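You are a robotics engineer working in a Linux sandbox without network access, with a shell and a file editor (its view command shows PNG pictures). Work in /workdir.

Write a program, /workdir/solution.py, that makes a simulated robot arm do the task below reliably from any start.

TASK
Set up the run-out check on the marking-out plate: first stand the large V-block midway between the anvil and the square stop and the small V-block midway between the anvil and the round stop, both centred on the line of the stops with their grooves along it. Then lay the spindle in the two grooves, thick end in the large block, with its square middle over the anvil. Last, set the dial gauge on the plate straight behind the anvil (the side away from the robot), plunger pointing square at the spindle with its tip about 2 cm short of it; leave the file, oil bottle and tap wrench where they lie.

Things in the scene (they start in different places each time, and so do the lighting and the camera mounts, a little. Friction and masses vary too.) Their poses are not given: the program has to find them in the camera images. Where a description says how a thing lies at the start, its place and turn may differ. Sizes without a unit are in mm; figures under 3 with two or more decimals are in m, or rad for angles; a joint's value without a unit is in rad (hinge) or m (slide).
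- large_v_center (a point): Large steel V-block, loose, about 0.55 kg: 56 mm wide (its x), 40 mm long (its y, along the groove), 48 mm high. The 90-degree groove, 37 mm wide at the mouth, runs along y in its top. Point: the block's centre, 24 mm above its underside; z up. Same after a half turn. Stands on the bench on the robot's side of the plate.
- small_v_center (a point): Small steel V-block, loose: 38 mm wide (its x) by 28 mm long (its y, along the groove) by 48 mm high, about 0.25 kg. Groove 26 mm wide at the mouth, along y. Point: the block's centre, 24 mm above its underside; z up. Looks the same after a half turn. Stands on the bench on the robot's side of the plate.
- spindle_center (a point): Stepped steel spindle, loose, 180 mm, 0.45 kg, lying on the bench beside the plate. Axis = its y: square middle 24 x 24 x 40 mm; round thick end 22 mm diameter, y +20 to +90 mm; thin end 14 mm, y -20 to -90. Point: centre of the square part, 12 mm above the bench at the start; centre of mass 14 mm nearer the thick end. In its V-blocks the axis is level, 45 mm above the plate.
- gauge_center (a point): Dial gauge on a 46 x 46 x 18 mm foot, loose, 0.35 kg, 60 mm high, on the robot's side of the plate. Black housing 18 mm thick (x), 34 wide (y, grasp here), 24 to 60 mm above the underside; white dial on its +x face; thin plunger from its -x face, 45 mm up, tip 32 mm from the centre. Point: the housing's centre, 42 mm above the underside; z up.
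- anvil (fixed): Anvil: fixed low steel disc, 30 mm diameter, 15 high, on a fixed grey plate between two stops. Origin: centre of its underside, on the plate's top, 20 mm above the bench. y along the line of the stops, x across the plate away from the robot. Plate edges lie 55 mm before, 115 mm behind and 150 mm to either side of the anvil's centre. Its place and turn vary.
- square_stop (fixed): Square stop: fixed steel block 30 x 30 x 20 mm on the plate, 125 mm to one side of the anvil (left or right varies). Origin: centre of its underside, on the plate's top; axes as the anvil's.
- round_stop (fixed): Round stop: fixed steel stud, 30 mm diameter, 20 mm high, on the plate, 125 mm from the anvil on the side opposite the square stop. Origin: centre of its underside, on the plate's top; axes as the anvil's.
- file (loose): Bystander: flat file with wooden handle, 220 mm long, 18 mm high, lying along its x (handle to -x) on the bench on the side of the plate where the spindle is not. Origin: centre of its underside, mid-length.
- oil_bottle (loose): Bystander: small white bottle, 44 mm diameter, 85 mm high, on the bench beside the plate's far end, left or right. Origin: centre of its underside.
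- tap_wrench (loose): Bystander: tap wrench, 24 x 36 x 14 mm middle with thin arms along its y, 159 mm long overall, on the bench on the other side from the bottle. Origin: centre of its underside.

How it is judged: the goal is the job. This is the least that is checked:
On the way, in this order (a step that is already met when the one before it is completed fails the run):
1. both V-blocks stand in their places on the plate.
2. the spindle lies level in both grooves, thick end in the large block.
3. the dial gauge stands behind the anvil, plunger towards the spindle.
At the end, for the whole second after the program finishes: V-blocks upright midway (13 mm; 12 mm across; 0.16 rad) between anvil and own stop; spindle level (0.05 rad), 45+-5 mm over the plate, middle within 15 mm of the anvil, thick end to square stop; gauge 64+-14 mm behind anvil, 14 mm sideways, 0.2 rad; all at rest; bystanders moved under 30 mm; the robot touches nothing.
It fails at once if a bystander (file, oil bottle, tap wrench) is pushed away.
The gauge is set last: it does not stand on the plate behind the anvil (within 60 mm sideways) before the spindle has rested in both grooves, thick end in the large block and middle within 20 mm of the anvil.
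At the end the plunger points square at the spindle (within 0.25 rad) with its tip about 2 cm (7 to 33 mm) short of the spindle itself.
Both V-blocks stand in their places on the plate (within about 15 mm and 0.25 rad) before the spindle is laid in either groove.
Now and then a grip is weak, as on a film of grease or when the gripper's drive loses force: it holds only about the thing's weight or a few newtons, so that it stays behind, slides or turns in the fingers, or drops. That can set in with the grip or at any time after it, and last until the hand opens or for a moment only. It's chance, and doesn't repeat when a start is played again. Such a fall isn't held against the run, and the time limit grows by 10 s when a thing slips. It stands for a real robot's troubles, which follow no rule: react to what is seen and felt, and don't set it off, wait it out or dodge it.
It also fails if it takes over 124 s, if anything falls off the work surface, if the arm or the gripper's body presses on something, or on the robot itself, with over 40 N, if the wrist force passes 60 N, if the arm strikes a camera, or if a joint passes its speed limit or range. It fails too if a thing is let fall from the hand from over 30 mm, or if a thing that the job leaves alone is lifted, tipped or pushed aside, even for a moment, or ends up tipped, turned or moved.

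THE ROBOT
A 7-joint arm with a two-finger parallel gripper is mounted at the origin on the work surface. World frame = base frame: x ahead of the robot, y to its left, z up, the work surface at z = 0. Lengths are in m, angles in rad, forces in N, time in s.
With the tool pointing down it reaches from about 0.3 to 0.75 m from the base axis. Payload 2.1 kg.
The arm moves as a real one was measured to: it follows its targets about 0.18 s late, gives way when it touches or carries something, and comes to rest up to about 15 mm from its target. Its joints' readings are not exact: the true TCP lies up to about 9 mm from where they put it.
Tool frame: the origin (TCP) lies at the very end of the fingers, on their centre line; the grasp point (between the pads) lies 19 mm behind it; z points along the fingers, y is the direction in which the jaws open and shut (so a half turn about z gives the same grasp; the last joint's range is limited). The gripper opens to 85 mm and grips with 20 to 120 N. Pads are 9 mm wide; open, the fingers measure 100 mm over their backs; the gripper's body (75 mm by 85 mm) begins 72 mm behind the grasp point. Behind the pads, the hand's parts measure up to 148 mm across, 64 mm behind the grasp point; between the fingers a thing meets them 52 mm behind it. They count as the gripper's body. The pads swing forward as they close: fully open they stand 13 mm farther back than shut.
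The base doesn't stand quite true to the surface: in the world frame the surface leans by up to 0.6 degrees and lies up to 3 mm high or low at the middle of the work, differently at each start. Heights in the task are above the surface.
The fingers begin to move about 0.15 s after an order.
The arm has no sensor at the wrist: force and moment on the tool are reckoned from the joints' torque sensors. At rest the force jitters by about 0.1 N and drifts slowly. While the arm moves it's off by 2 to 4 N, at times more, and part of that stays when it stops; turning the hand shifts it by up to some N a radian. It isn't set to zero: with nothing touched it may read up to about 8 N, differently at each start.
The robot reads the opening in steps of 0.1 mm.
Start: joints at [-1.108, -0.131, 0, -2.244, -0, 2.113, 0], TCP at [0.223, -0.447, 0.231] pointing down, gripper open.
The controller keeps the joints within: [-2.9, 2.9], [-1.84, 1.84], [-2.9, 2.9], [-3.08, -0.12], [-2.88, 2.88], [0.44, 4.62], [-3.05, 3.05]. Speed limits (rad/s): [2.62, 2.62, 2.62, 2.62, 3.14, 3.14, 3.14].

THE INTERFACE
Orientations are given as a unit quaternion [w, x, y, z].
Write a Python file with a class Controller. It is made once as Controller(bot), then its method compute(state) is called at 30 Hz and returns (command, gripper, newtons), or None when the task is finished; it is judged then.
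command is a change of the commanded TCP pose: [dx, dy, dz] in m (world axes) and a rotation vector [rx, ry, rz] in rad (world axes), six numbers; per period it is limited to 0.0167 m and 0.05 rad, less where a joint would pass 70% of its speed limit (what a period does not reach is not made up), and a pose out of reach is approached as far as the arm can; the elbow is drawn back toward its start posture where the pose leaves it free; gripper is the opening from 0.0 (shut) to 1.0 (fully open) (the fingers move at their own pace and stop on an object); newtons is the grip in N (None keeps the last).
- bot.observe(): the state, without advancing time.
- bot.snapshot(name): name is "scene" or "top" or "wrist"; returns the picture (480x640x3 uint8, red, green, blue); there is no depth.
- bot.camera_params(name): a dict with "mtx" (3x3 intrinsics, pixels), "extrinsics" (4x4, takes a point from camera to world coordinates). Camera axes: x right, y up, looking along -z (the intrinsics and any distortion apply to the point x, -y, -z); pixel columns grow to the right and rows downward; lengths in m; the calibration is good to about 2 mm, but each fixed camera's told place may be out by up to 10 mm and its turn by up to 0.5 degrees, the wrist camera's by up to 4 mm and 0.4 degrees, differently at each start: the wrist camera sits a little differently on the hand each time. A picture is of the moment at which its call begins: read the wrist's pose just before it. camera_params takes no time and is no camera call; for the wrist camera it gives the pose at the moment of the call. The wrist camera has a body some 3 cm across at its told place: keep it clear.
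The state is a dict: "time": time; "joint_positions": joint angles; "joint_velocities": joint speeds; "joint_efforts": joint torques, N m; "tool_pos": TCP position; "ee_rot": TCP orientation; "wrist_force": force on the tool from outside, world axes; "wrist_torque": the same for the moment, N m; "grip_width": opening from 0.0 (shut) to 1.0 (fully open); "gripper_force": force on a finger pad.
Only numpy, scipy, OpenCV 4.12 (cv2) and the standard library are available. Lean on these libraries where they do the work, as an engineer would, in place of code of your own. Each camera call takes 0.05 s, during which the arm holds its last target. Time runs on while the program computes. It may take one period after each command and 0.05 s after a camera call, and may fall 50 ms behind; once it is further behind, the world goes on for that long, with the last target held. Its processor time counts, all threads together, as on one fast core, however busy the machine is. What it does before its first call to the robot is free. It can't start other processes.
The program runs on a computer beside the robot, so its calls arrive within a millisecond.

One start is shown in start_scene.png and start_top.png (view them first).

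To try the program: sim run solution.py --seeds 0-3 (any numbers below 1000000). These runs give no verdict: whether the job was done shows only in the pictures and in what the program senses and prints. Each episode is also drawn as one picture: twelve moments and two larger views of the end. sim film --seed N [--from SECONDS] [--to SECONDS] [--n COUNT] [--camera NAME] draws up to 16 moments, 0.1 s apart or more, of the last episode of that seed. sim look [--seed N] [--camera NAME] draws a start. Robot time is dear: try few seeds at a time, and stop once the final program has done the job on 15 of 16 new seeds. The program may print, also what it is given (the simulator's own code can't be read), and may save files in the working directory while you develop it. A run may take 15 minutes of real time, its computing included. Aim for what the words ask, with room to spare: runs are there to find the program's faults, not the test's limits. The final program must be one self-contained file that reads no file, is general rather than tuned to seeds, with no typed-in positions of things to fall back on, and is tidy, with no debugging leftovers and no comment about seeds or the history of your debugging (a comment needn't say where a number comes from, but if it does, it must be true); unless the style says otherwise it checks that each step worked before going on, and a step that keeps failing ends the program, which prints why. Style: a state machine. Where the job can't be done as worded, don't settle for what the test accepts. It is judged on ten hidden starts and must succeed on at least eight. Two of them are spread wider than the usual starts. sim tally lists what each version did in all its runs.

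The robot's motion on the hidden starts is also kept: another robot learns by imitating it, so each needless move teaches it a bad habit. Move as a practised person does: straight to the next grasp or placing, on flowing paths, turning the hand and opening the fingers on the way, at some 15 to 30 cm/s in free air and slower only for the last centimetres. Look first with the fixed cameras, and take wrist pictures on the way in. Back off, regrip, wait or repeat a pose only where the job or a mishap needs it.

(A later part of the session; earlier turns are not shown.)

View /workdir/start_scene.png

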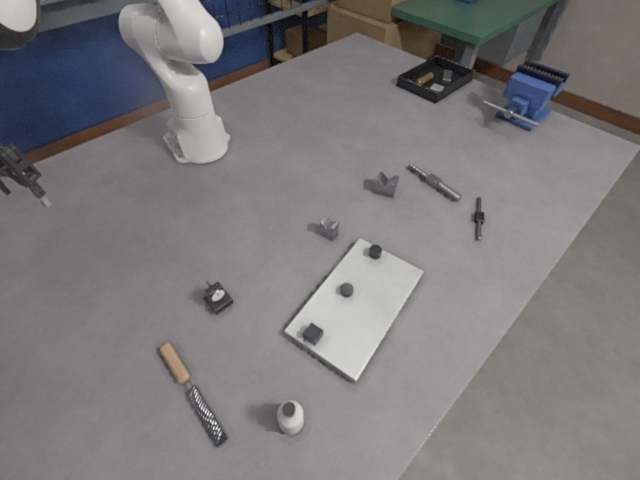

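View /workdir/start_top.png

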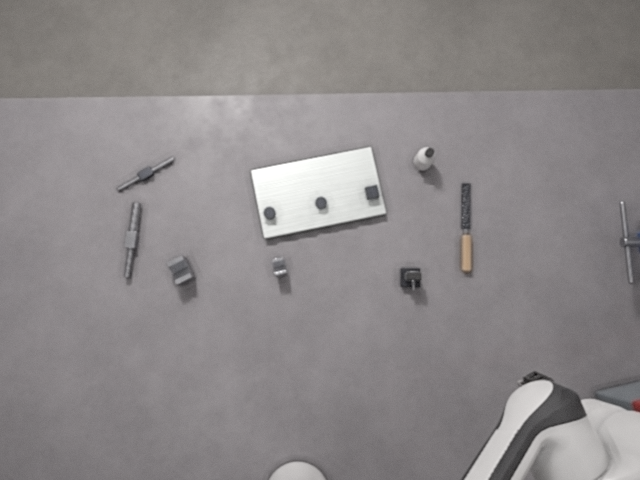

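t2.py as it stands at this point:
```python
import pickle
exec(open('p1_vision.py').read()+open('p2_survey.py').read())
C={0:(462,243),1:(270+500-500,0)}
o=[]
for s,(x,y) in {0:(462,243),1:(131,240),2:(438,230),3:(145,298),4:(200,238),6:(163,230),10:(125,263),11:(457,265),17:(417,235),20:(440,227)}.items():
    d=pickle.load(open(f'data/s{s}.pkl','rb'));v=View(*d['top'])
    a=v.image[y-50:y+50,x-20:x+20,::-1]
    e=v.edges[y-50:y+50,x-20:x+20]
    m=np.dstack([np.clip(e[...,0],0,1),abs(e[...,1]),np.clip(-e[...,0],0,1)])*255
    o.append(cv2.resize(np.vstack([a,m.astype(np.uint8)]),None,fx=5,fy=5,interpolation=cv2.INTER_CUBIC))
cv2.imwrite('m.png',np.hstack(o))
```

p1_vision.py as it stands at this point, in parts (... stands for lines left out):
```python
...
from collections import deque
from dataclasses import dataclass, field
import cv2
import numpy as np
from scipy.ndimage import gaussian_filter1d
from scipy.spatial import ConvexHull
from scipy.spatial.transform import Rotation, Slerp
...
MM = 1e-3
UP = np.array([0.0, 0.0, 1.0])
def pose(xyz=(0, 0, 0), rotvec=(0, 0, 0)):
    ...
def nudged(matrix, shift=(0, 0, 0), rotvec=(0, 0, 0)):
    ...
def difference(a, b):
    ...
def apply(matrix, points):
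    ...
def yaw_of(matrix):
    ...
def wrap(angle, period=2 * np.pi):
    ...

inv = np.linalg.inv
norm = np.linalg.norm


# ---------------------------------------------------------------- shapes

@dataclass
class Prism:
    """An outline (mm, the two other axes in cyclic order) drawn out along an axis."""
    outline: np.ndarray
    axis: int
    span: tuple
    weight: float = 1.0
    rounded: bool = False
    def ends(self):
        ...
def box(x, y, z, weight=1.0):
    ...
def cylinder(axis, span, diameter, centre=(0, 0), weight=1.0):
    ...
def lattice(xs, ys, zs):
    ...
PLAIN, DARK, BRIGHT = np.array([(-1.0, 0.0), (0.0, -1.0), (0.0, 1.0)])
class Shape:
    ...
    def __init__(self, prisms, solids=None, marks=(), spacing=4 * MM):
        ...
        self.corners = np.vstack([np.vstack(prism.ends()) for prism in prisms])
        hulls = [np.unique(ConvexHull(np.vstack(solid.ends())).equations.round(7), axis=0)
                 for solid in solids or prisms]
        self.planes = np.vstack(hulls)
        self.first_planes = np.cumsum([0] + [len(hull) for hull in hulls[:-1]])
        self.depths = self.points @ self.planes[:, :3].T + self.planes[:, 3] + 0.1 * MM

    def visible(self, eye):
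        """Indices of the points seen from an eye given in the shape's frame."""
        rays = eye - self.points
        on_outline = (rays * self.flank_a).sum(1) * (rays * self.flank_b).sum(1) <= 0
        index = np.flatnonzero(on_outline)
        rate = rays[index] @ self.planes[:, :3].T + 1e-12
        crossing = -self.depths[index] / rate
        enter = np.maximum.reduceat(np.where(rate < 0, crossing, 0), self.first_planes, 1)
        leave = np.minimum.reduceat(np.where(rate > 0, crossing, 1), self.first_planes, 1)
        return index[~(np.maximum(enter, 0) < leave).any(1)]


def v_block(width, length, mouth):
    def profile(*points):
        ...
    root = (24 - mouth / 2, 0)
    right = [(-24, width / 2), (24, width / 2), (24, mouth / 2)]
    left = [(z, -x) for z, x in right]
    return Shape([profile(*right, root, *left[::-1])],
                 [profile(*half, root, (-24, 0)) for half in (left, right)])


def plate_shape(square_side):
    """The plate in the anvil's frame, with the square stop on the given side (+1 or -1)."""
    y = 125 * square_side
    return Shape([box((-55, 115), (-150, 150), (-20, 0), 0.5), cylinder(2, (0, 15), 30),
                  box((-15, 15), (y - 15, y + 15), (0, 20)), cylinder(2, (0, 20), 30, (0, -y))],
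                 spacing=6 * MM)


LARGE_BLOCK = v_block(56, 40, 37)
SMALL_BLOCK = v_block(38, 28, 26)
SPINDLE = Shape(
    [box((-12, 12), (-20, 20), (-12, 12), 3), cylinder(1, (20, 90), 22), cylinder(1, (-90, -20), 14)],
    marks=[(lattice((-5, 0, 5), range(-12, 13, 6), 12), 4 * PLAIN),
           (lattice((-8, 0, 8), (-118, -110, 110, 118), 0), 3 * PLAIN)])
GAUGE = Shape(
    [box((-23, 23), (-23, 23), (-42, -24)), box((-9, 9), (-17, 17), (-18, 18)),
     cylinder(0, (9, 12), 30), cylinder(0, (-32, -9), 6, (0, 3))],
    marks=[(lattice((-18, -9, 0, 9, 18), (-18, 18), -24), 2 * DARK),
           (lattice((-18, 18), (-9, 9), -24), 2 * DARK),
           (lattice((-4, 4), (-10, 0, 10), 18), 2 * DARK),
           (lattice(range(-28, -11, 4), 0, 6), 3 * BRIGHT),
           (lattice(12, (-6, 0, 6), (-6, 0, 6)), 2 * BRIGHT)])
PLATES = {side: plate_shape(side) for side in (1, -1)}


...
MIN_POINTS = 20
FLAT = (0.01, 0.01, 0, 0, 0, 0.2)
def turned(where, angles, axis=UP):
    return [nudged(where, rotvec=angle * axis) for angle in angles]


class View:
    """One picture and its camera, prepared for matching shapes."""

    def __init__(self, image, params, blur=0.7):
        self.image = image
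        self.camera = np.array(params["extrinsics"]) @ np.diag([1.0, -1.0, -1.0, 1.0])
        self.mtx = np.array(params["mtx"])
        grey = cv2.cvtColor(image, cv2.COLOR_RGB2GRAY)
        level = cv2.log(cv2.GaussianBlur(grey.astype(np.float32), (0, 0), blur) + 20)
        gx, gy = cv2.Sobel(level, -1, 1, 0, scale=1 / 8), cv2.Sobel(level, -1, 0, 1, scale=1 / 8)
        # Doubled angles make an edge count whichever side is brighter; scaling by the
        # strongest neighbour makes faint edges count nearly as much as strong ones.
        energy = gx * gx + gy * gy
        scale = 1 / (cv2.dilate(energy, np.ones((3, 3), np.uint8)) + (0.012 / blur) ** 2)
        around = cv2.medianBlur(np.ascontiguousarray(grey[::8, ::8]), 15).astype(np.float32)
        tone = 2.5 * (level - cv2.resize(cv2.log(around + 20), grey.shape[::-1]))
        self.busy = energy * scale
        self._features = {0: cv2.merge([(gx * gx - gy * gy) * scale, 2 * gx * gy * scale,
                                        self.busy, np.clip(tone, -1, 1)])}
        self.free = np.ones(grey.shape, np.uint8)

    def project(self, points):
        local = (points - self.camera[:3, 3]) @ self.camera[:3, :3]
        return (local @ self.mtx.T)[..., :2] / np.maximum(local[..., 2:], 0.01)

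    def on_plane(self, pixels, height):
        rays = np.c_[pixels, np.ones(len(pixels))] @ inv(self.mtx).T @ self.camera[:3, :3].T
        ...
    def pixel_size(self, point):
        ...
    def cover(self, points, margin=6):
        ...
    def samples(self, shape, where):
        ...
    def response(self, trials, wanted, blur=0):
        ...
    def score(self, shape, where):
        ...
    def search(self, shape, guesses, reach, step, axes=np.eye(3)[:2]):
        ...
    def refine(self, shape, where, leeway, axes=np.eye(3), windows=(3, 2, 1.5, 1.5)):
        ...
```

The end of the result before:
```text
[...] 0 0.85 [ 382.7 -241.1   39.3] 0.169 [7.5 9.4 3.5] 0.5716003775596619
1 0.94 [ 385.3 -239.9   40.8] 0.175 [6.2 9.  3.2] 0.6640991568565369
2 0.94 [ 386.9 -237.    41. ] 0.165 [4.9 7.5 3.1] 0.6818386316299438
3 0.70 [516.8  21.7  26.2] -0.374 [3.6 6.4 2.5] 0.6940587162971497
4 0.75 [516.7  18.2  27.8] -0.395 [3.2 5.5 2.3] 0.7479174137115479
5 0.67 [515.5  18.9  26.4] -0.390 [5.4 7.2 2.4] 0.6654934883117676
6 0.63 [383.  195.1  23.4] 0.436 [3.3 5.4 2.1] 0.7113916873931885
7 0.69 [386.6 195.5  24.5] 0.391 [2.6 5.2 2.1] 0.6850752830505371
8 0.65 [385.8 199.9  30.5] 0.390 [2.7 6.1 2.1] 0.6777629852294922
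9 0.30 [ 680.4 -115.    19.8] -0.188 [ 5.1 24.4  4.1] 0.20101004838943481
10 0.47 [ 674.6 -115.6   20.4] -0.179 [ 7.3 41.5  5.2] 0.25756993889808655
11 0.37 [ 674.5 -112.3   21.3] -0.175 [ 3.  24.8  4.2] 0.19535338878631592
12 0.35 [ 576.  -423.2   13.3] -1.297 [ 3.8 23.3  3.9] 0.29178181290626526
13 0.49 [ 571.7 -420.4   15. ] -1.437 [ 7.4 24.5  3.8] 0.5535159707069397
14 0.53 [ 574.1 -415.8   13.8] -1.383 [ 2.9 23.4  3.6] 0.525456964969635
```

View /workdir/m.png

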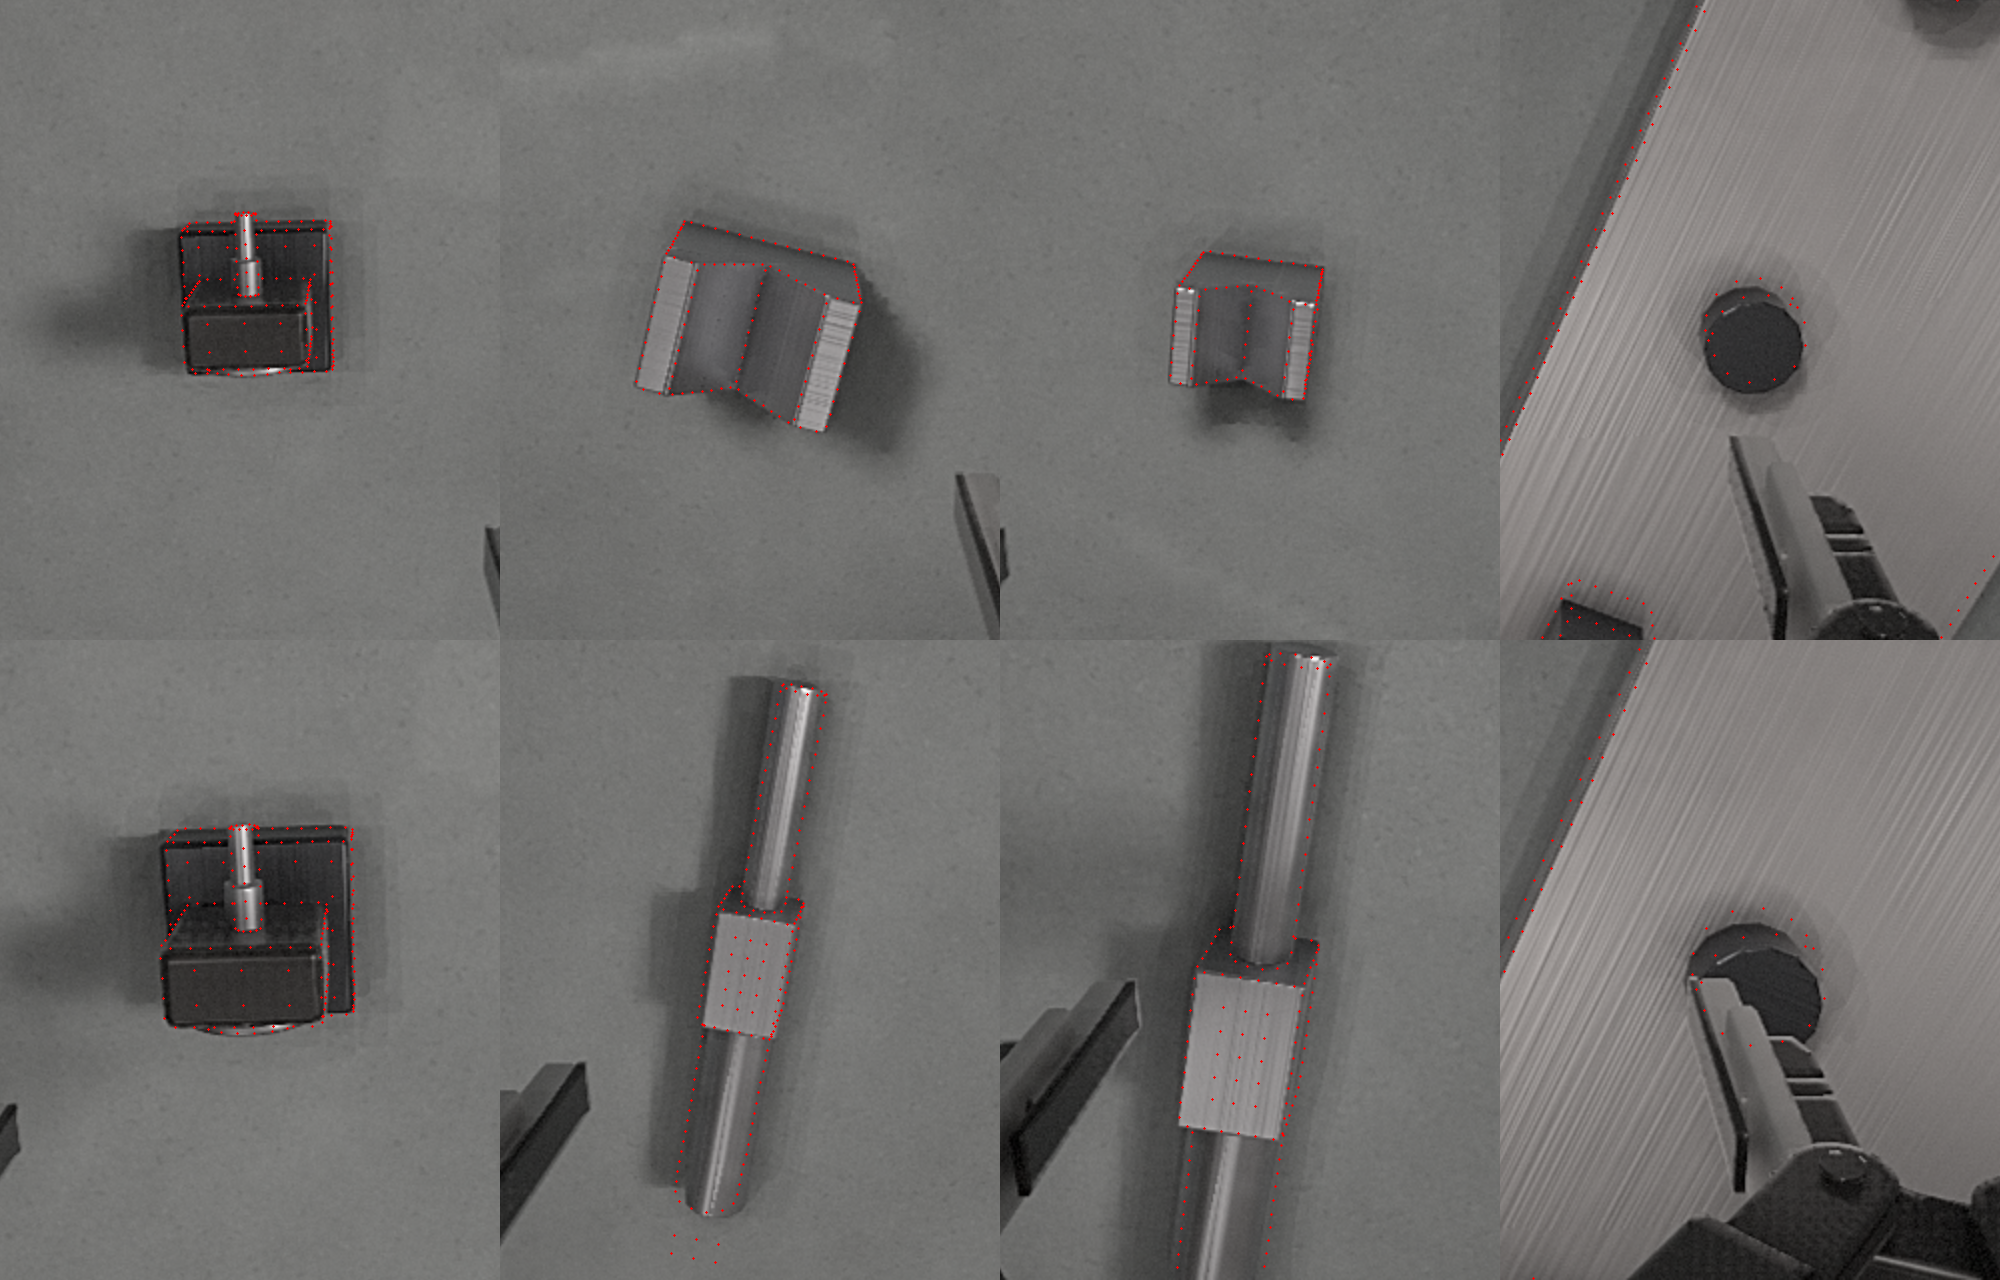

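```bash
cd /workdir; cat > t5.py <<'E'
import pickle,time,sys
exec(open('p1_vision.py').read()+open('p2_survey.py').read())
# hand labels: montage pixel of spindle middle
M=[(394,152),(561,152),(1369,140),(73,508),(630,450),(1393,474),(93,742),(850,770),(1353,778),(342,1077),(555,1073),(1386,1085),(92,1361),(868,1390),(1055,1342),
(352,147),(884,173),(1347,147),(367,455),(590,439),(1369,437),(55,799),(844,781),(1041,773),(400,1053),(874,1088),(1370,1081),(380,1345),(563,1351),(1114,1386)]
def templ(res=2):
    Y,X=np.mgrid[-104:104.1:.5,-22:22.1:.5]
    r=np.where(abs(Y)<=20,12,np.where(Y>0,11,7)); ins=(abs(X)<=r)&(abs(Y)<=90)
    T=np.where(abs(Y)<=20,1.,np.sqrt(np.clip(1-(X/r)**2,0,1))*2-1)*ins
    d=cv2.distanceTransform((~ins).astype(np.uint8),cv2.DIST_L2,5)*.5
    T=np.where(ins,T,-np.exp(-d/6))
    return cv2.GaussianBlur(T.astype(np.float32),(0,0),3)[::4,::4]
T=templ()
def rect(v,w,hx,hy,z,res=2):
    Y,X=np.mgrid[-hy:hy+.1:res,-hx:hx+.1:res]
    p=v.project(apply(w,np.dstack([X,Y,X*0+z])*MM)).astype(np.float32)
    return cv2.remap(v.rel,p,None,cv2.INTER_LINEAR),cv2.remap(v.image,p,None,cv2.INTER_LINEAR)
o=[];lab={}
for s in range(30):
    d=pickle.load(open(f'data/s{s}.pkl','rb'))
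    top,scene=View(*d['top']),View(*d['scene'])
    an,side,votes=find_plate(top,scene)
    for v in top,scene:
        l=np.log(cv2.cvtColor(v.image,cv2.COLOR_RGB2GRAY)+20.).astype(np.float32)
        h=cv2.GaussianBlur(l,(0,0),.6)-cv2.GaussianBlur(l,(0,0),3)
        v.rel=h/np.sqrt(cv2.GaussianBlur(h*h,(0,0),4)+.02**2)
    top.cover(apply(an,PLATES[side].corners),3)
    true=top.on_plane(np.array([[M[s][0]%500+70,M[s][1]%300+90]]),.024)[0]
    res=[]
    for p in busy_spots(top,.02,30):
        for a in np.arange(96)*np.pi/48:
            w=pose((*p[:2],.012),UP*a)
            m=cv2.matchTemplate(rect(top,w,22+14,104+40,8)[0],T,cv2.TM_CCOEFF_NORMED)
            _,sc,_,(i,j)=cv2.minMaxLoc(m)
            res.append((sc,w@pose(((i-7)*.002,(j-20)*.002,0))))
    res.sort(key=lambda r:-r[0])
    good=[r for r in res if norm((r[1][:3,3]-true)[:2])<.012]
    ok=[r for r in good if r[1][0,1]>0][0]; fl=[r for r in good if r[1][0,1]<0][0]
    bad=[r for r in res if norm((r[1][:3,3]-true)[:2])>.04][0]
    print(s,'%.2f flip %.2f other %.2f'%(ok[0],fl[0],bad[0]),bad[1][:2,3].round(2),ok[1][:2,3].round(2),round(yaw_of(ok[1]),2))
    lab[s]=ok[1]
    o.append(np.vstack([rect(top,ok[1],30,110,8,1)[1],rect(scene,ok[1],30,110,4,1)[1],rect(top,bad[1],30,110,8,1)[1]]))
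cv2.imwrite('m.png',np.hstack(o)[...,::-1]);pickle.dump(lab,open('data/lab.pkl','wb'))
E
OMP_NUM_THREADS=1 python3 t5.py
```

View /workdir/m.png

```text
0 0.72 flip 0.59 other 0.53 [0.56 0.31] [ 0.57 -0.41] -1.44
1 0.57 flip 0.47 other 0.52 [ 0.5  -0.27] [0.58 0.39] -1.37
2 0.61 flip 0.51 other 0.55 [0.44 0.35] [ 0.61 -0.36] -1.31
3 0.63 flip 0.60 other 0.54 [ 0.63 -0.08] [0.42 0.36] -1.77
4 0.51 flip 0.55 other 0.51 [ 0.49 -0.4 ] [0.58 0.23] -1.51
5 0.63 flip 0.53 other 0.51 [ 0.71 -0.19] [ 0.5  -0.41] -1.64
6 0.46 flip 0.45 other 0.48 [ 0.51 -0.16] [0.59 0.29] -1.31
7 0.59 flip 0.50 other 0.55 [0.53 0.03] [ 0.54 -0.28] -1.77
Traceback (most recent call last):
  File "/workdir/t5.py", line 38, in <module>
    ok=[r for r in good if r[1][0,1]>0][0]; fl=[r for r in good if r[1][0,1]<0][0]
       ~~~~~~~~~~~~~~~~~~~~~~~~~~~~~~~~^^^
IndexError: list index out of range
```

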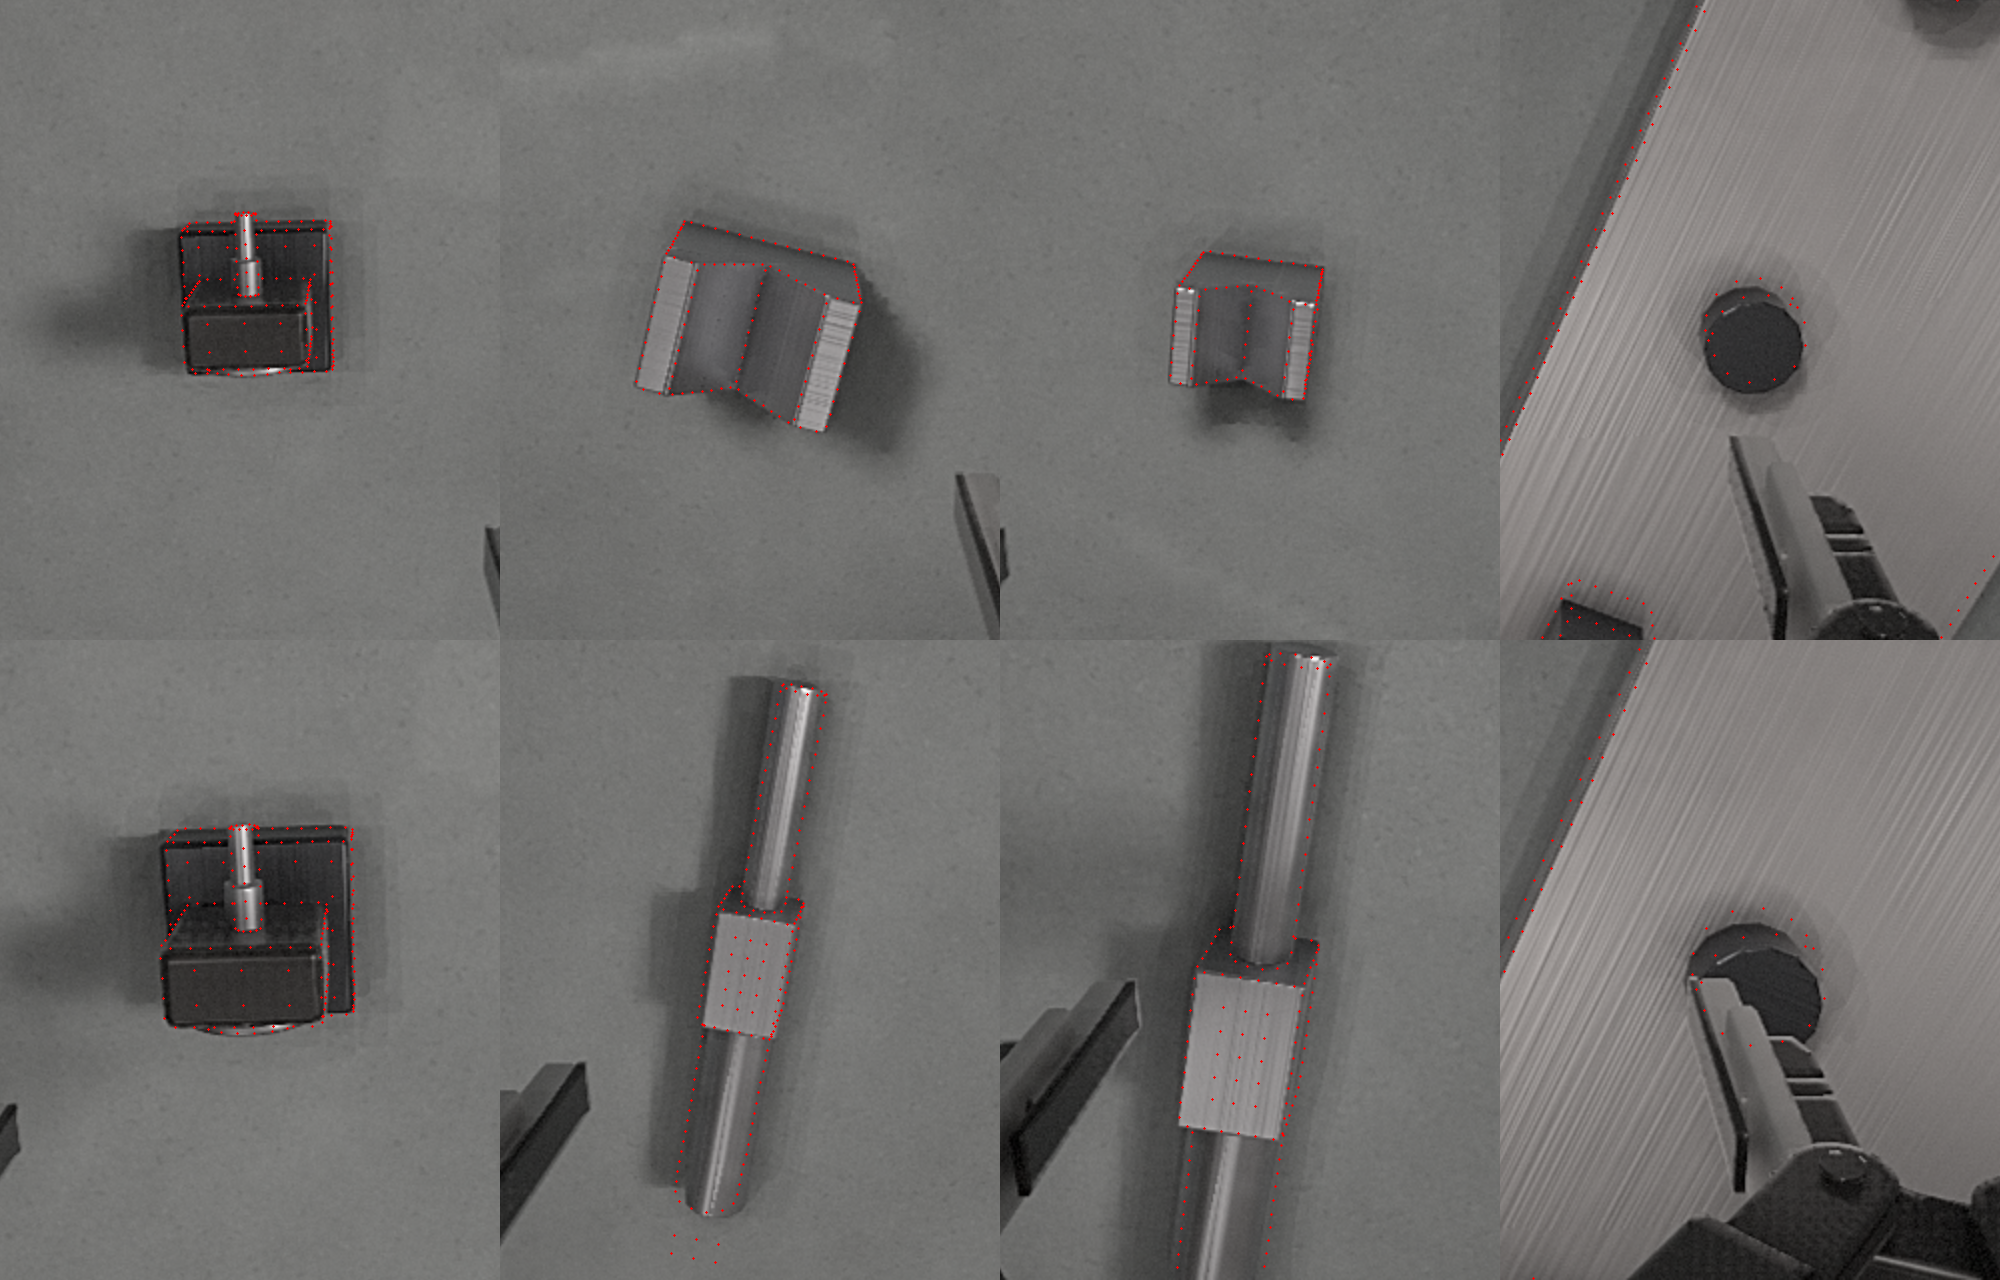

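```bash
cd /workdir; python3 - <<'E'
s=open('t5.py').read()
a=s.index("    for p in busy_spots"); b=s.index("    lab[s]")
s=s[:a]+'''    for a in -np.pi/2+np.arange(-20,21)*.025:
        w=pose((*true[:2],.012),UP*a)
        m=cv2.matchTemplate(rect(top,w,22+6,104+6,8)[0],T,cv2.TM_CCOEFF_NORMED)
        _,sc,_,(i,j)=cv2.minMaxLoc(m)
        res.append((sc,w@pose(((i-3)*.002,(j-3)*.002,0))))
    ok=max(res,key=lambda r:r[0]); print(round(ok[0],2),end=' ')
'''+s[b:].replace(",rect(top,bad[1],30,110,8,1)[1]","").replace("np.hstack(o)[...,::-1]","cv2.resize(np.vstack([np.hstack(o[:15]),np.hstack(o[15:])])[...,::-1],None,fx=2,fy=2)")
open('t5b.py','w').write(s)
E
OMP_NUM_THREADS=1 python3 t5b.py
```

View /workdir/m.png

```text
0.74 0.59 0.74 0.63 0.51 0.66 0.47 0.6 0.72 0.78 0.55 0.75 0.75 0.77 0.65 0.74 0.66 0.52 0.59 0.69 0.68 0.48 0.73 0.7 0.78 0.68 0.71 0.71 0.76 0.77
```

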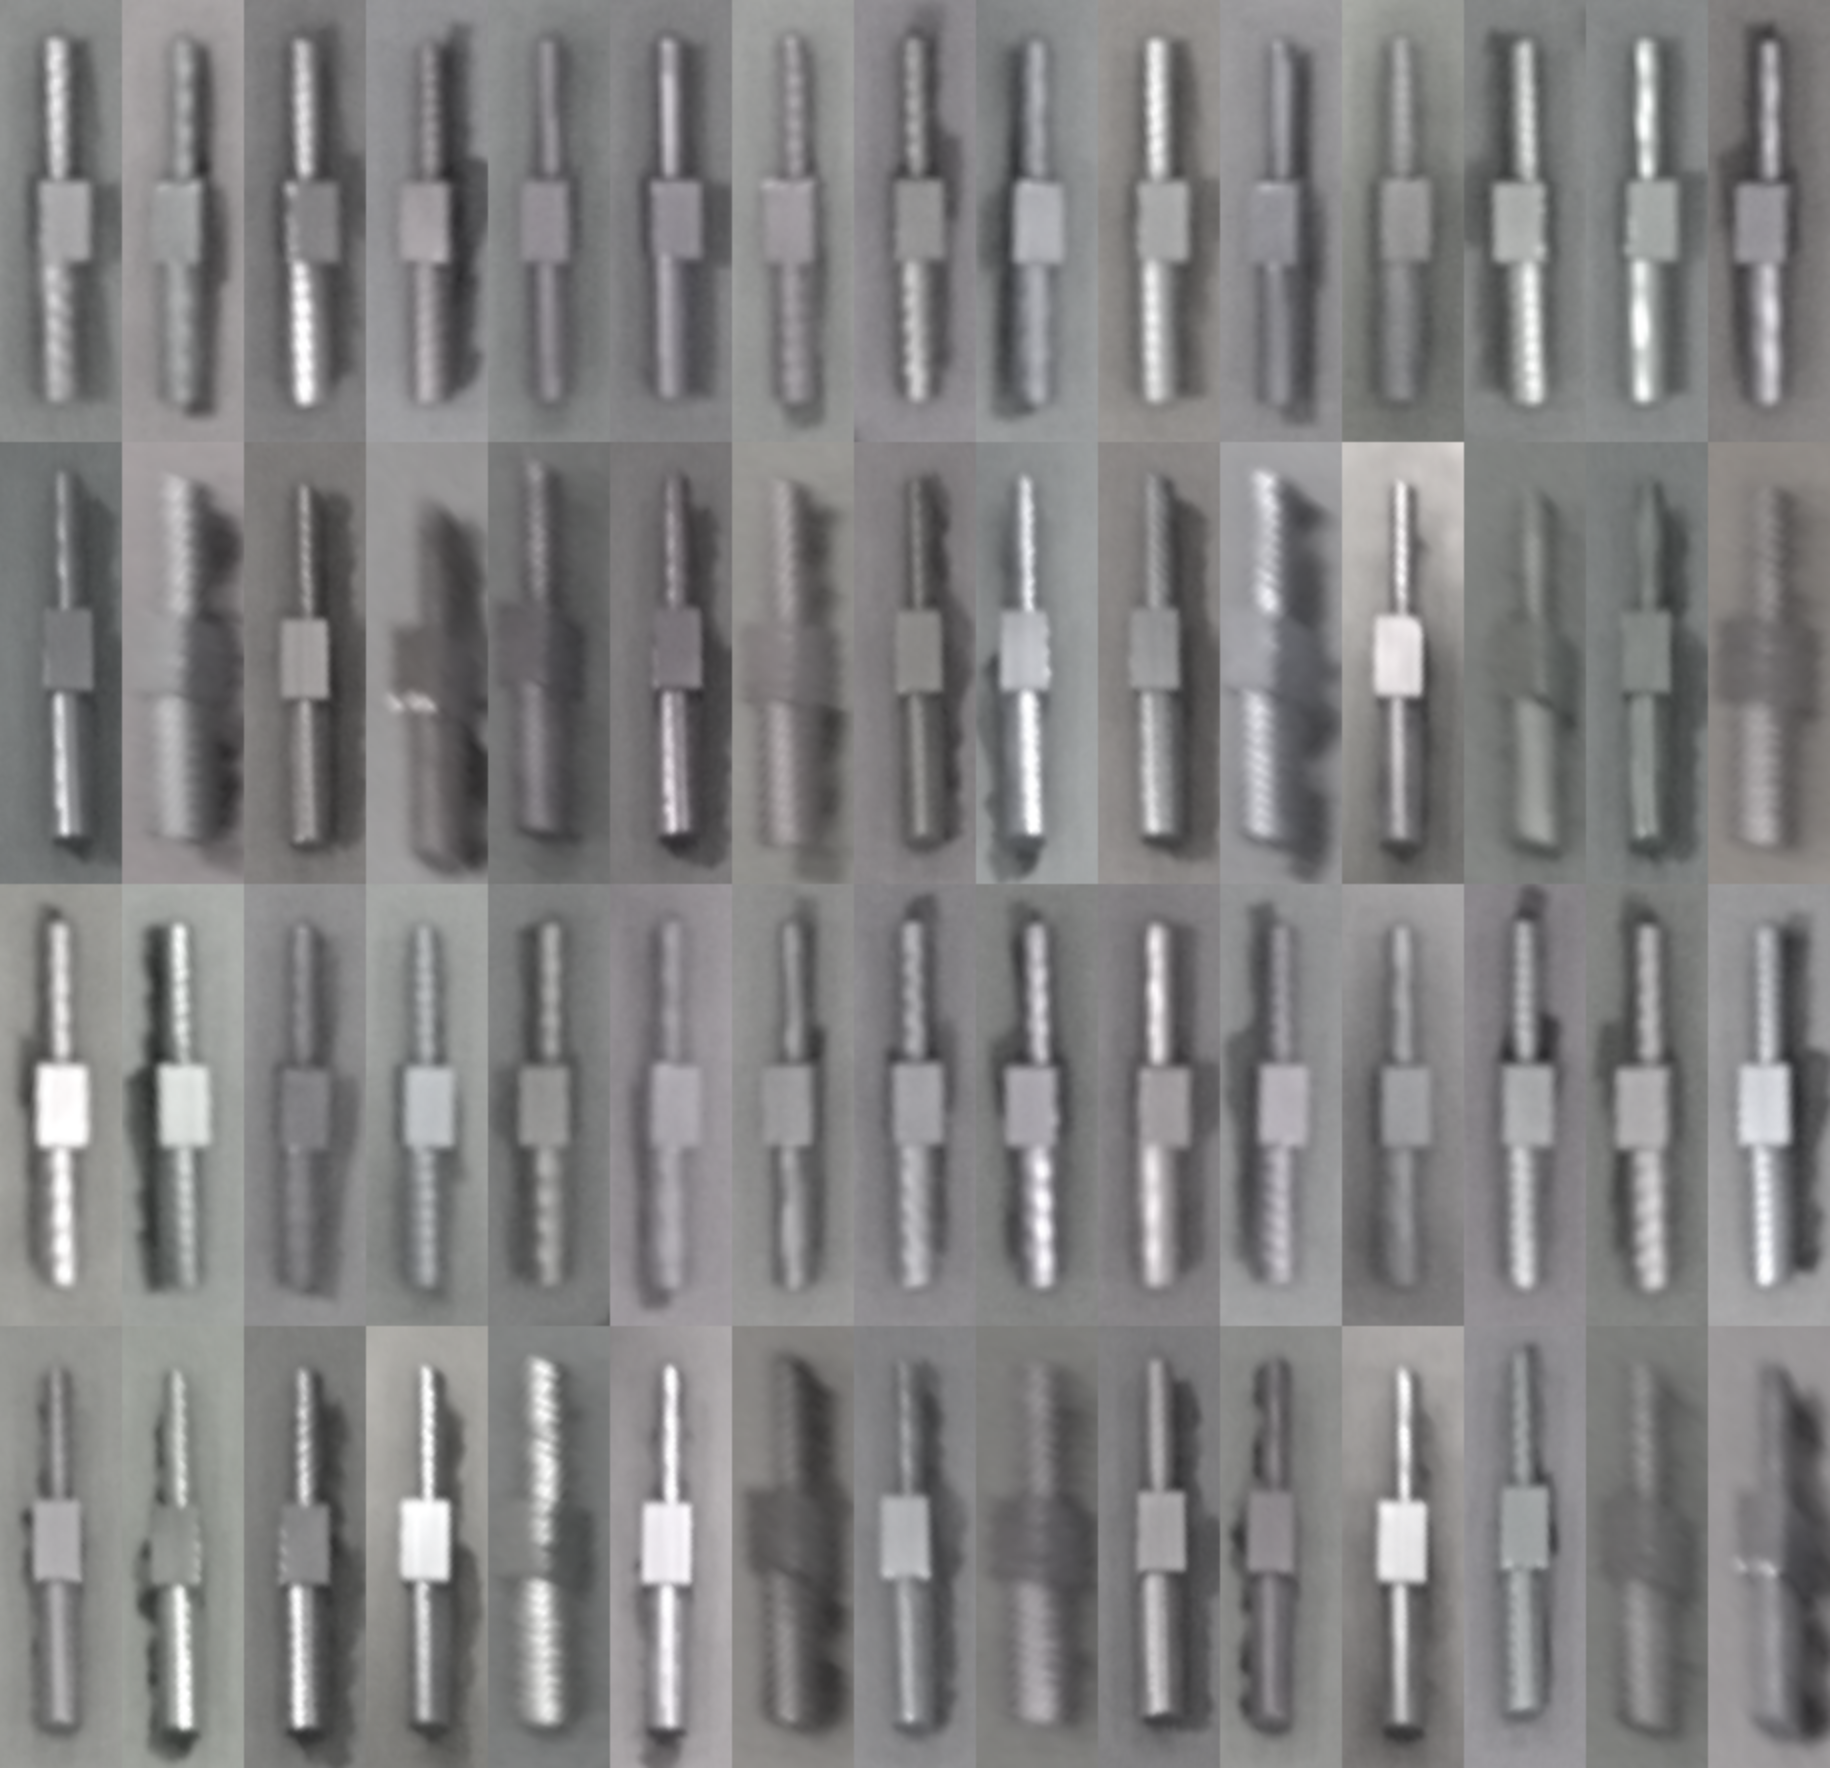

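```bash
cd /workdir; python3 - <<'E'
s=open('p1_vision.py').read()
a=s.index('@dataclass\nclass Prism'); b=s.index('    def visible(self')
s=s[:a]+'''# How a picture should look at a point, as weights on its busyness, tone and relief.
ANY, PLAIN, DARK, BRIGHT, RIDGE, VALLEY = np.array(
    [(0, 0, 0), (-1, 0, 0), (0, -1, 0), (0, 1, 0), (0, 0, 1), (0, 0, -1)], float)


@dataclass
class Prism:
    """An outline (mm, the two other axes in cyclic order) drawn out along an axis."""
    outline: np.ndarray
    axis: int
    span: tuple
    weight: float = 1.0
    rounded: bool = False
    shiny: bool = False     # seen as a bright ridge between dark flanks, not as an outline

    def ends(self):
        return [np.roll(np.c_[np.full(len(self.outline), end), self.outline], self.axis, 1) * MM
                for end in self.span]

    def lines(self):
        """Yields start, end, edge weight, look, and the faces between which it is an outline."""
        low, high = self.ends()
        faces = np.cross(np.roll(low, -1, 0) - low, high - low) * self.rounded
        always = np.zeros((2, 3))
        for i in range(len(low)):
            yield low[i - 1], low[i], self.weight, ANY, always
            yield high[i - 1], high[i], self.weight, ANY, always
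            side = (0.3 * self.weight, 0.7 * VALLEY) if self.shiny else (self.weight, ANY)
            yield low[i], high[i], *side, faces[[i - 1, i]]
        if self.shiny:
            yield low.mean(0), high.mean(0), 0.0, RIDGE, always


def box(x, y, z, weight=1.0):
    corners = [(x[0], y[0]), (x[1], y[0]), (x[1], y[1]), (x[0], y[1])]
    return Prism(np.array(corners), 2, z, weight)


def cylinder(axis, span, diameter, centre=(0, 0), shiny=False):
    angles = np.linspace(0, 2 * np.pi, 12, endpoint=False)
    ring = np.c_[np.cos(angles), np.sin(angles)] * diameter / 2 + centre
    return Prism(ring, axis, span, rounded=True, shiny=shiny)


def lattice(xs, ys, zs):
    return np.stack(np.meshgrid(xs, ys, zs), -1).reshape(-1, 3) * MM


class Shape:
    """Sample points of a thing, and the convex solids that may hide them.

    Most points lie along the edges of the prisms; marks add points on the faces.
    """

    def __init__(self, prisms, solids=None, marks=(), spacing=4 * MM):
        samples = [(point, np.zeros(3), 0.0, look, np.zeros((2, 3)))
                   for points, look in marks for point in points]
        for prism in prisms:
            for start, end, weight, look, flanks in prism.lines():
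                length = norm(end - start)
                count = max(1, round(length / spacing))
                samples += [(start + (end - start) * (k + 0.5) / count, (end - start) / length,
                             weight * length / (count * spacing), look, flanks)
                            for k in range(count)]
        self.points, self.tangents, self.weights, self.looks, self.flanks = map(
            np.array, zip(*samples))
        self.corners = np.vstack([np.vstack(prism.ends()) for prism in prisms])
        hulls = [np.unique(ConvexHull(np.vstack(solid.ends())).equations.round(7), axis=0)
                 for solid in solids or prisms]
        self.planes = np.vstack(hulls)
        self.first_planes = np.cumsum([0] + [len(hull) for hull in hulls[:-1]])
        self.depths = self.points @ self.planes[:, :3].T + self.planes[:, 3] + 0.1 * MM
        self.depths[(self.looks == RIDGE).all(1)] = 1.0     # a rod does not hide its own axis

'''+s[b:]
s=s.replace('''        on_outline = (rays * self.flank_a).sum(1) * (rays * self.flank_b).sum(1) <= 0
        index = np.flatnonzero(on_outline)
''','''        index = np.flatnonzero((self.flanks @ rays[:, :, None]).prod(1) <= 0)
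''')
a=s.index('def plate_shape'); b=s.index('GAUGE = Shape')
s=s[:a]+'''def plate_shape(square_side):
    """The plate in the anvil's frame, with the square stop on the given side (+1 or -1)."""
    y = 125 * square_side
    spread = np.array([-8, 0, 8])
    return Shape([box((-55, 115), (-150, 150), (-20, 0), 0.4), cylinder(2, (0, 15), 30),
                  box((-15, 15), (y - 15, y + 15), (0, 20)), cylinder(2, (0, 20), 30, (0, -y))],
                 marks=[(lattice(spread, spread + centre, top), DARK)
                        for centre, top in ((0, 15), (y, 20), (-y, 20))], spacing=5 * MM)


LARGE_BLOCK = v_block(56, 40, 37)
SMALL_BLOCK = v_block(38, 28, 26)
SPINDLE = Shape(
    [box((-12, 12), (-20, 20), (-12, 12), 2), cylinder(1, (20, 90), 22, shiny=True),
     cylinder(1, (-90, -20), 14, shiny=True)],
    marks=[(lattice((-5, 0, 5), range(-12, 13, 6), 12), 2 * PLAIN),
           (lattice((-8, 8), range(-16, 17, 8), 12), 2 * RIDGE),
           (lattice((-8, 0, 8), (-118, -110, 110, 118), 0), 2 * PLAIN),
           (lattice((-42, 42), range(-75, 76, 15), -12), PLAIN)])
'''+s[b:]
a=s.index('    def __init__(self, image, params'); b=s.index('    def project(')
s=s[:a]+'''    def __init__(self, image, params, blur=0.7, grain=3):
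        self.camera = np.array(params["extrinsics"]) @ np.diag([1.0, -1.0, -1.0, 1.0])
        self.mtx = np.array(params["mtx"])
        self.image = image
        self.grey = cv2.cvtColor(image, cv2.COLOR_RGB2GRAY)
        self.level = cv2.log(cv2.GaussianBlur(self.grey.astype(np.float32), (0, 0), blur) + 20)
        gx = cv2.Sobel(self.level, -1, 1, 0, scale=1 / 8)
        gy = cv2.Sobel(self.level, -1, 0, 1, scale=1 / 8)
        # Doubled angles make an edge count whichever side is brighter; scaling by the
        # strongest neighbour makes faint edges count nearly as much as strong ones.
        energy = gx * gx + gy * gy
        scale = 1 / (cv2.dilate(energy, np.ones((3, 3), np.uint8)) + (0.012 / blur) ** 2)
        self.busy = energy * scale
        around = cv2.medianBlur(np.ascontiguousarray(self.grey[::8, ::8]), 15).astype(np.float32)
        tone = 2.5 * (self.level - cv2.resize(cv2.log(around + 20), self.grey.shape[::-1]))
        relief = self.level - cv2.blur(self.level, (3 * grain,) * 2)
        relief /= cv2.sqrt(cv2.blur(relief * relief, (5 * grain,) * 2) + 0.02 ** 2)
        self._features = {0: cv2.merge([(gx * gx - gy * gy) * scale, 2 * gx * gy * scale, self.busy,
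                                        np.clip(tone, -1, 1), np.clip(relief, -1, 1)])}
        self.free = np.ones(self.grey.shape, np.uint8)

'''+s[b:]
open('p1_vision.py','w').write(s)
E
cat > t6.py <<'E'
import pickle,time,sys
exec(open('p1_vision.py').read()+open('p2_survey.py').read())
lab=pickle.load(open('data/lab.pkl','rb'))
def thick_vote(view,where):
    eye=apply(inv(where),view.camera[:3,3])
    across=np.cross((0,1,0),eye);across/=norm(across)
    def prof(sign,radius):
        pts=np.linspace(-1.15,1.15,25)[:,None,None]*radius*across+lattice(0,sign*np.arange(28,84,2),0)
        px=view.project(apply(where,pts)).astype(np.float32)
        return cv2.remap(view.level,px,None,cv2.INTER_LINEAR).mean(1)
    c=lambda a,b:np.corrcoef(a,b)[0,1]
    return c(prof(1,.011),prof(-1,.007))-c(prof(1,.007),prof(-1,.011))
if __name__=='__main__':
  for s in range(30):
    d=pickle.load(open(f'data/s{s}.pkl','rb'))
    top,scene=View(*d['top']),View(*d['scene'])
    an,side,votes=find_plate(top,scene)
    top.cover(apply(an,PLATES[side].corners),3)
    spots=busy_spots(top,.02,40);t=time.time()
    f=candidates([top,scene],SPINDLE,[turned(pose((*p[:2],.012)),np.arange(48)*np.pi/24) for p in spots],15)
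    L=lab[s]
    ok=[x for x in f if norm((x[1]-L)[:2,3])<.012 and x[1][0,1]>0]+[(0,L)];fl=[x for x in f if norm((x[1]-L)[:2,3])<.012 and x[1][0,1]<0]+[(0,)]
    bad=[x for x in f if norm((x[1]-L)[:2,3])>.025]+[(0,L)]
    w=ok[0][1]; ws=scene.search(SPINDLE,turned(w,(-.03,0,.03)),.009,.001)[0][1]
    print(s,'%.2f %.2f bad %.2f'%(ok[0][0],fl[0][0],bad[0][0]),bad[0][1][:2,3].round(2),L[:2,3].round(2),'top %.2f %.2f'%(top.score(SPINDLE,w),top.score(SPINDLE,bad[0][1])),'vote %.2f %.2f'%(thick_vote(top,w),thick_vote(scene,ws)),round(time.time()-t,1))
E
OMP_NUM_THREADS=1 python3 t6.py
```

```text
0 0.00 0.00 bad 0.64 [0.51 0.34] [ 0.57 -0.41] top 1.14 0.72 vote 0.18 0.20 2.0
1 0.79 0.76 bad 0.62 [ 0.5  -0.26] [0.58 0.39] top 0.94 0.76 vote -0.05 0.01 2.0
2 0.00 0.00 bad 0.58 [0.5  0.36] [ 0.62 -0.36] top 0.97 0.61 vote 0.28 0.13 2.1
3 0.00 0.00 bad 0.60 [ 0.46 -0.35] [0.41 0.36] top 1.08 0.61 vote 0.09 0.09 2.0
4 0.00 0.00 bad 0.49 [ 0.54 -0.41] [0.58 0.23] top 1.08 0.51 vote 0.18 0.17 2.1
5 0.00 0.00 bad 0.49 [ 0.73 -0.38] [ 0.51 -0.41] top 1.12 0.42 vote 0.21 0.21 2.2
6 0.00 0.00 bad 0.60 [ 0.63 -0.17] [0.6  0.29] top 1.05 0.60 vote 0.49 0.01 2.1
7 0.00 0.00 bad 0.53 [ 0.7  -0.33] [ 0.54 -0.28] top 1.06 0.53 vote 0.53 0.20 2.0
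8 0.00 0.00 bad 0.54 [ 0.7  -0.33] [ 0.52 -0.33] top 1.10 0.55 vote 0.14 0.22 2.0
9 0.00 0.00 bad 0.59 [0.53 0.33] [ 0.52 -0.28] top 1.13 0.65 vote 0.12 0.08 2.0
10 0.00 0.00 bad 0.59 [ 0.47 -0.32] [0.49 0.38] top 0.91 0.56 vote 0.18 0.03 2.0
11 0.00 0.00 bad 0.55 [0.51 0.31] [ 0.49 -0.38] top 1.07 0.58 vote 0.26 0.37 2.1
12 0.00 0.00 bad 0.55 [0.53 0.31] [0.55 0.3 ] top 1.05 0.58 vote 0.09 0.19 1.9
13 0.00 0.00 bad 0.55 [0.72 0.35] [ 0.48 -0.34] top 1.13 0.65 vote 0.05 0.01 1.9
14 0.00 0.00 bad 0.56 [ 0.73 -0.32] [0.56 0.39] top 1.02 0.59 vote 0.47 0.06 1.8
15 0.00 0.00 bad 0.53 [0.49 0.34] [ 0.58 -0.29] top 1.18 0.50 vote 0.16 0.68 1.9
16 0.00 0.00 bad 0.37 [0.43 0.31] [ 0.52 -0.38] top 1.12 0.56 vote 0.09 0.21 2.0
17 0.00 0.00 bad 0.56 [0.44 0.34] [ 0.57 -0.27] top 1.07 0.61 vote 0.07 0.18 2.0
18 0.00 0.00 bad 0.54 [ 0.72 -0.33] [ 0.55 -0.33] top 1.16 0.51 vote 0.50 0.17 2.0
19 0.00 0.00 bad 0.65 [ 0.56 -0.4 ] [0.62 0.31] top 1.09 0.62 vote 0.63 0.07 2.1
20 0.00 0.00 bad 0.62 [ 0.75 -0.33] [ 0.6  -0.38] top 1.06 0.59 vote 0.23 0.17 2.2
21 0.00 0.00 bad 0.61 [ 0.49 -0.31] [0.49 0.38] top 1.05 0.56 vote 0.28 0.14 2.0
22 0.00 0.00 bad 0.52 [0.71 0.35] [ 0.5  -0.27] top 1.17 0.58 vote 0.36 0.10 1.9
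23 0.00 0.00 bad 0.59 [ 0.48 -0.35] [0.5  0.42] top 1.07 0.56 vote 0.12 -0.04 1.9
24 0.00 0.00 bad 0.57 [ 0.71 -0.32] [ 0.58 -0.39] top 1.09 0.55 vote 0.11 0.14 2.0
25 0.00 0.00 bad 0.52 [0.46 0.29] [ 0.45 -0.36] top 1.08 0.64 vote 0.17 0.75 2.0
26 0.00 0.00 bad 0.61 [0.47 0.33] [ 0.49 -0.34] top 1.19 0.75 vote 0.29 0.16 2.0
27 0.00 0.00 bad 0.56 [0.49 0.29] [ 0.59 -0.37] top 1.09 0.64 vote 0.14 0.49 2.1
28 0.00 0.00 bad 0.65 [ 0.57 -0.34] [0.58 0.41] top 1.12 0.64 vote 0.23 0.05 2.0
29 0.00 0.00 bad 0.54 [ 0.74 -0.29] [0.5  0.27] top 1.14 0.57 vote 0.07 0.07 2.0
```

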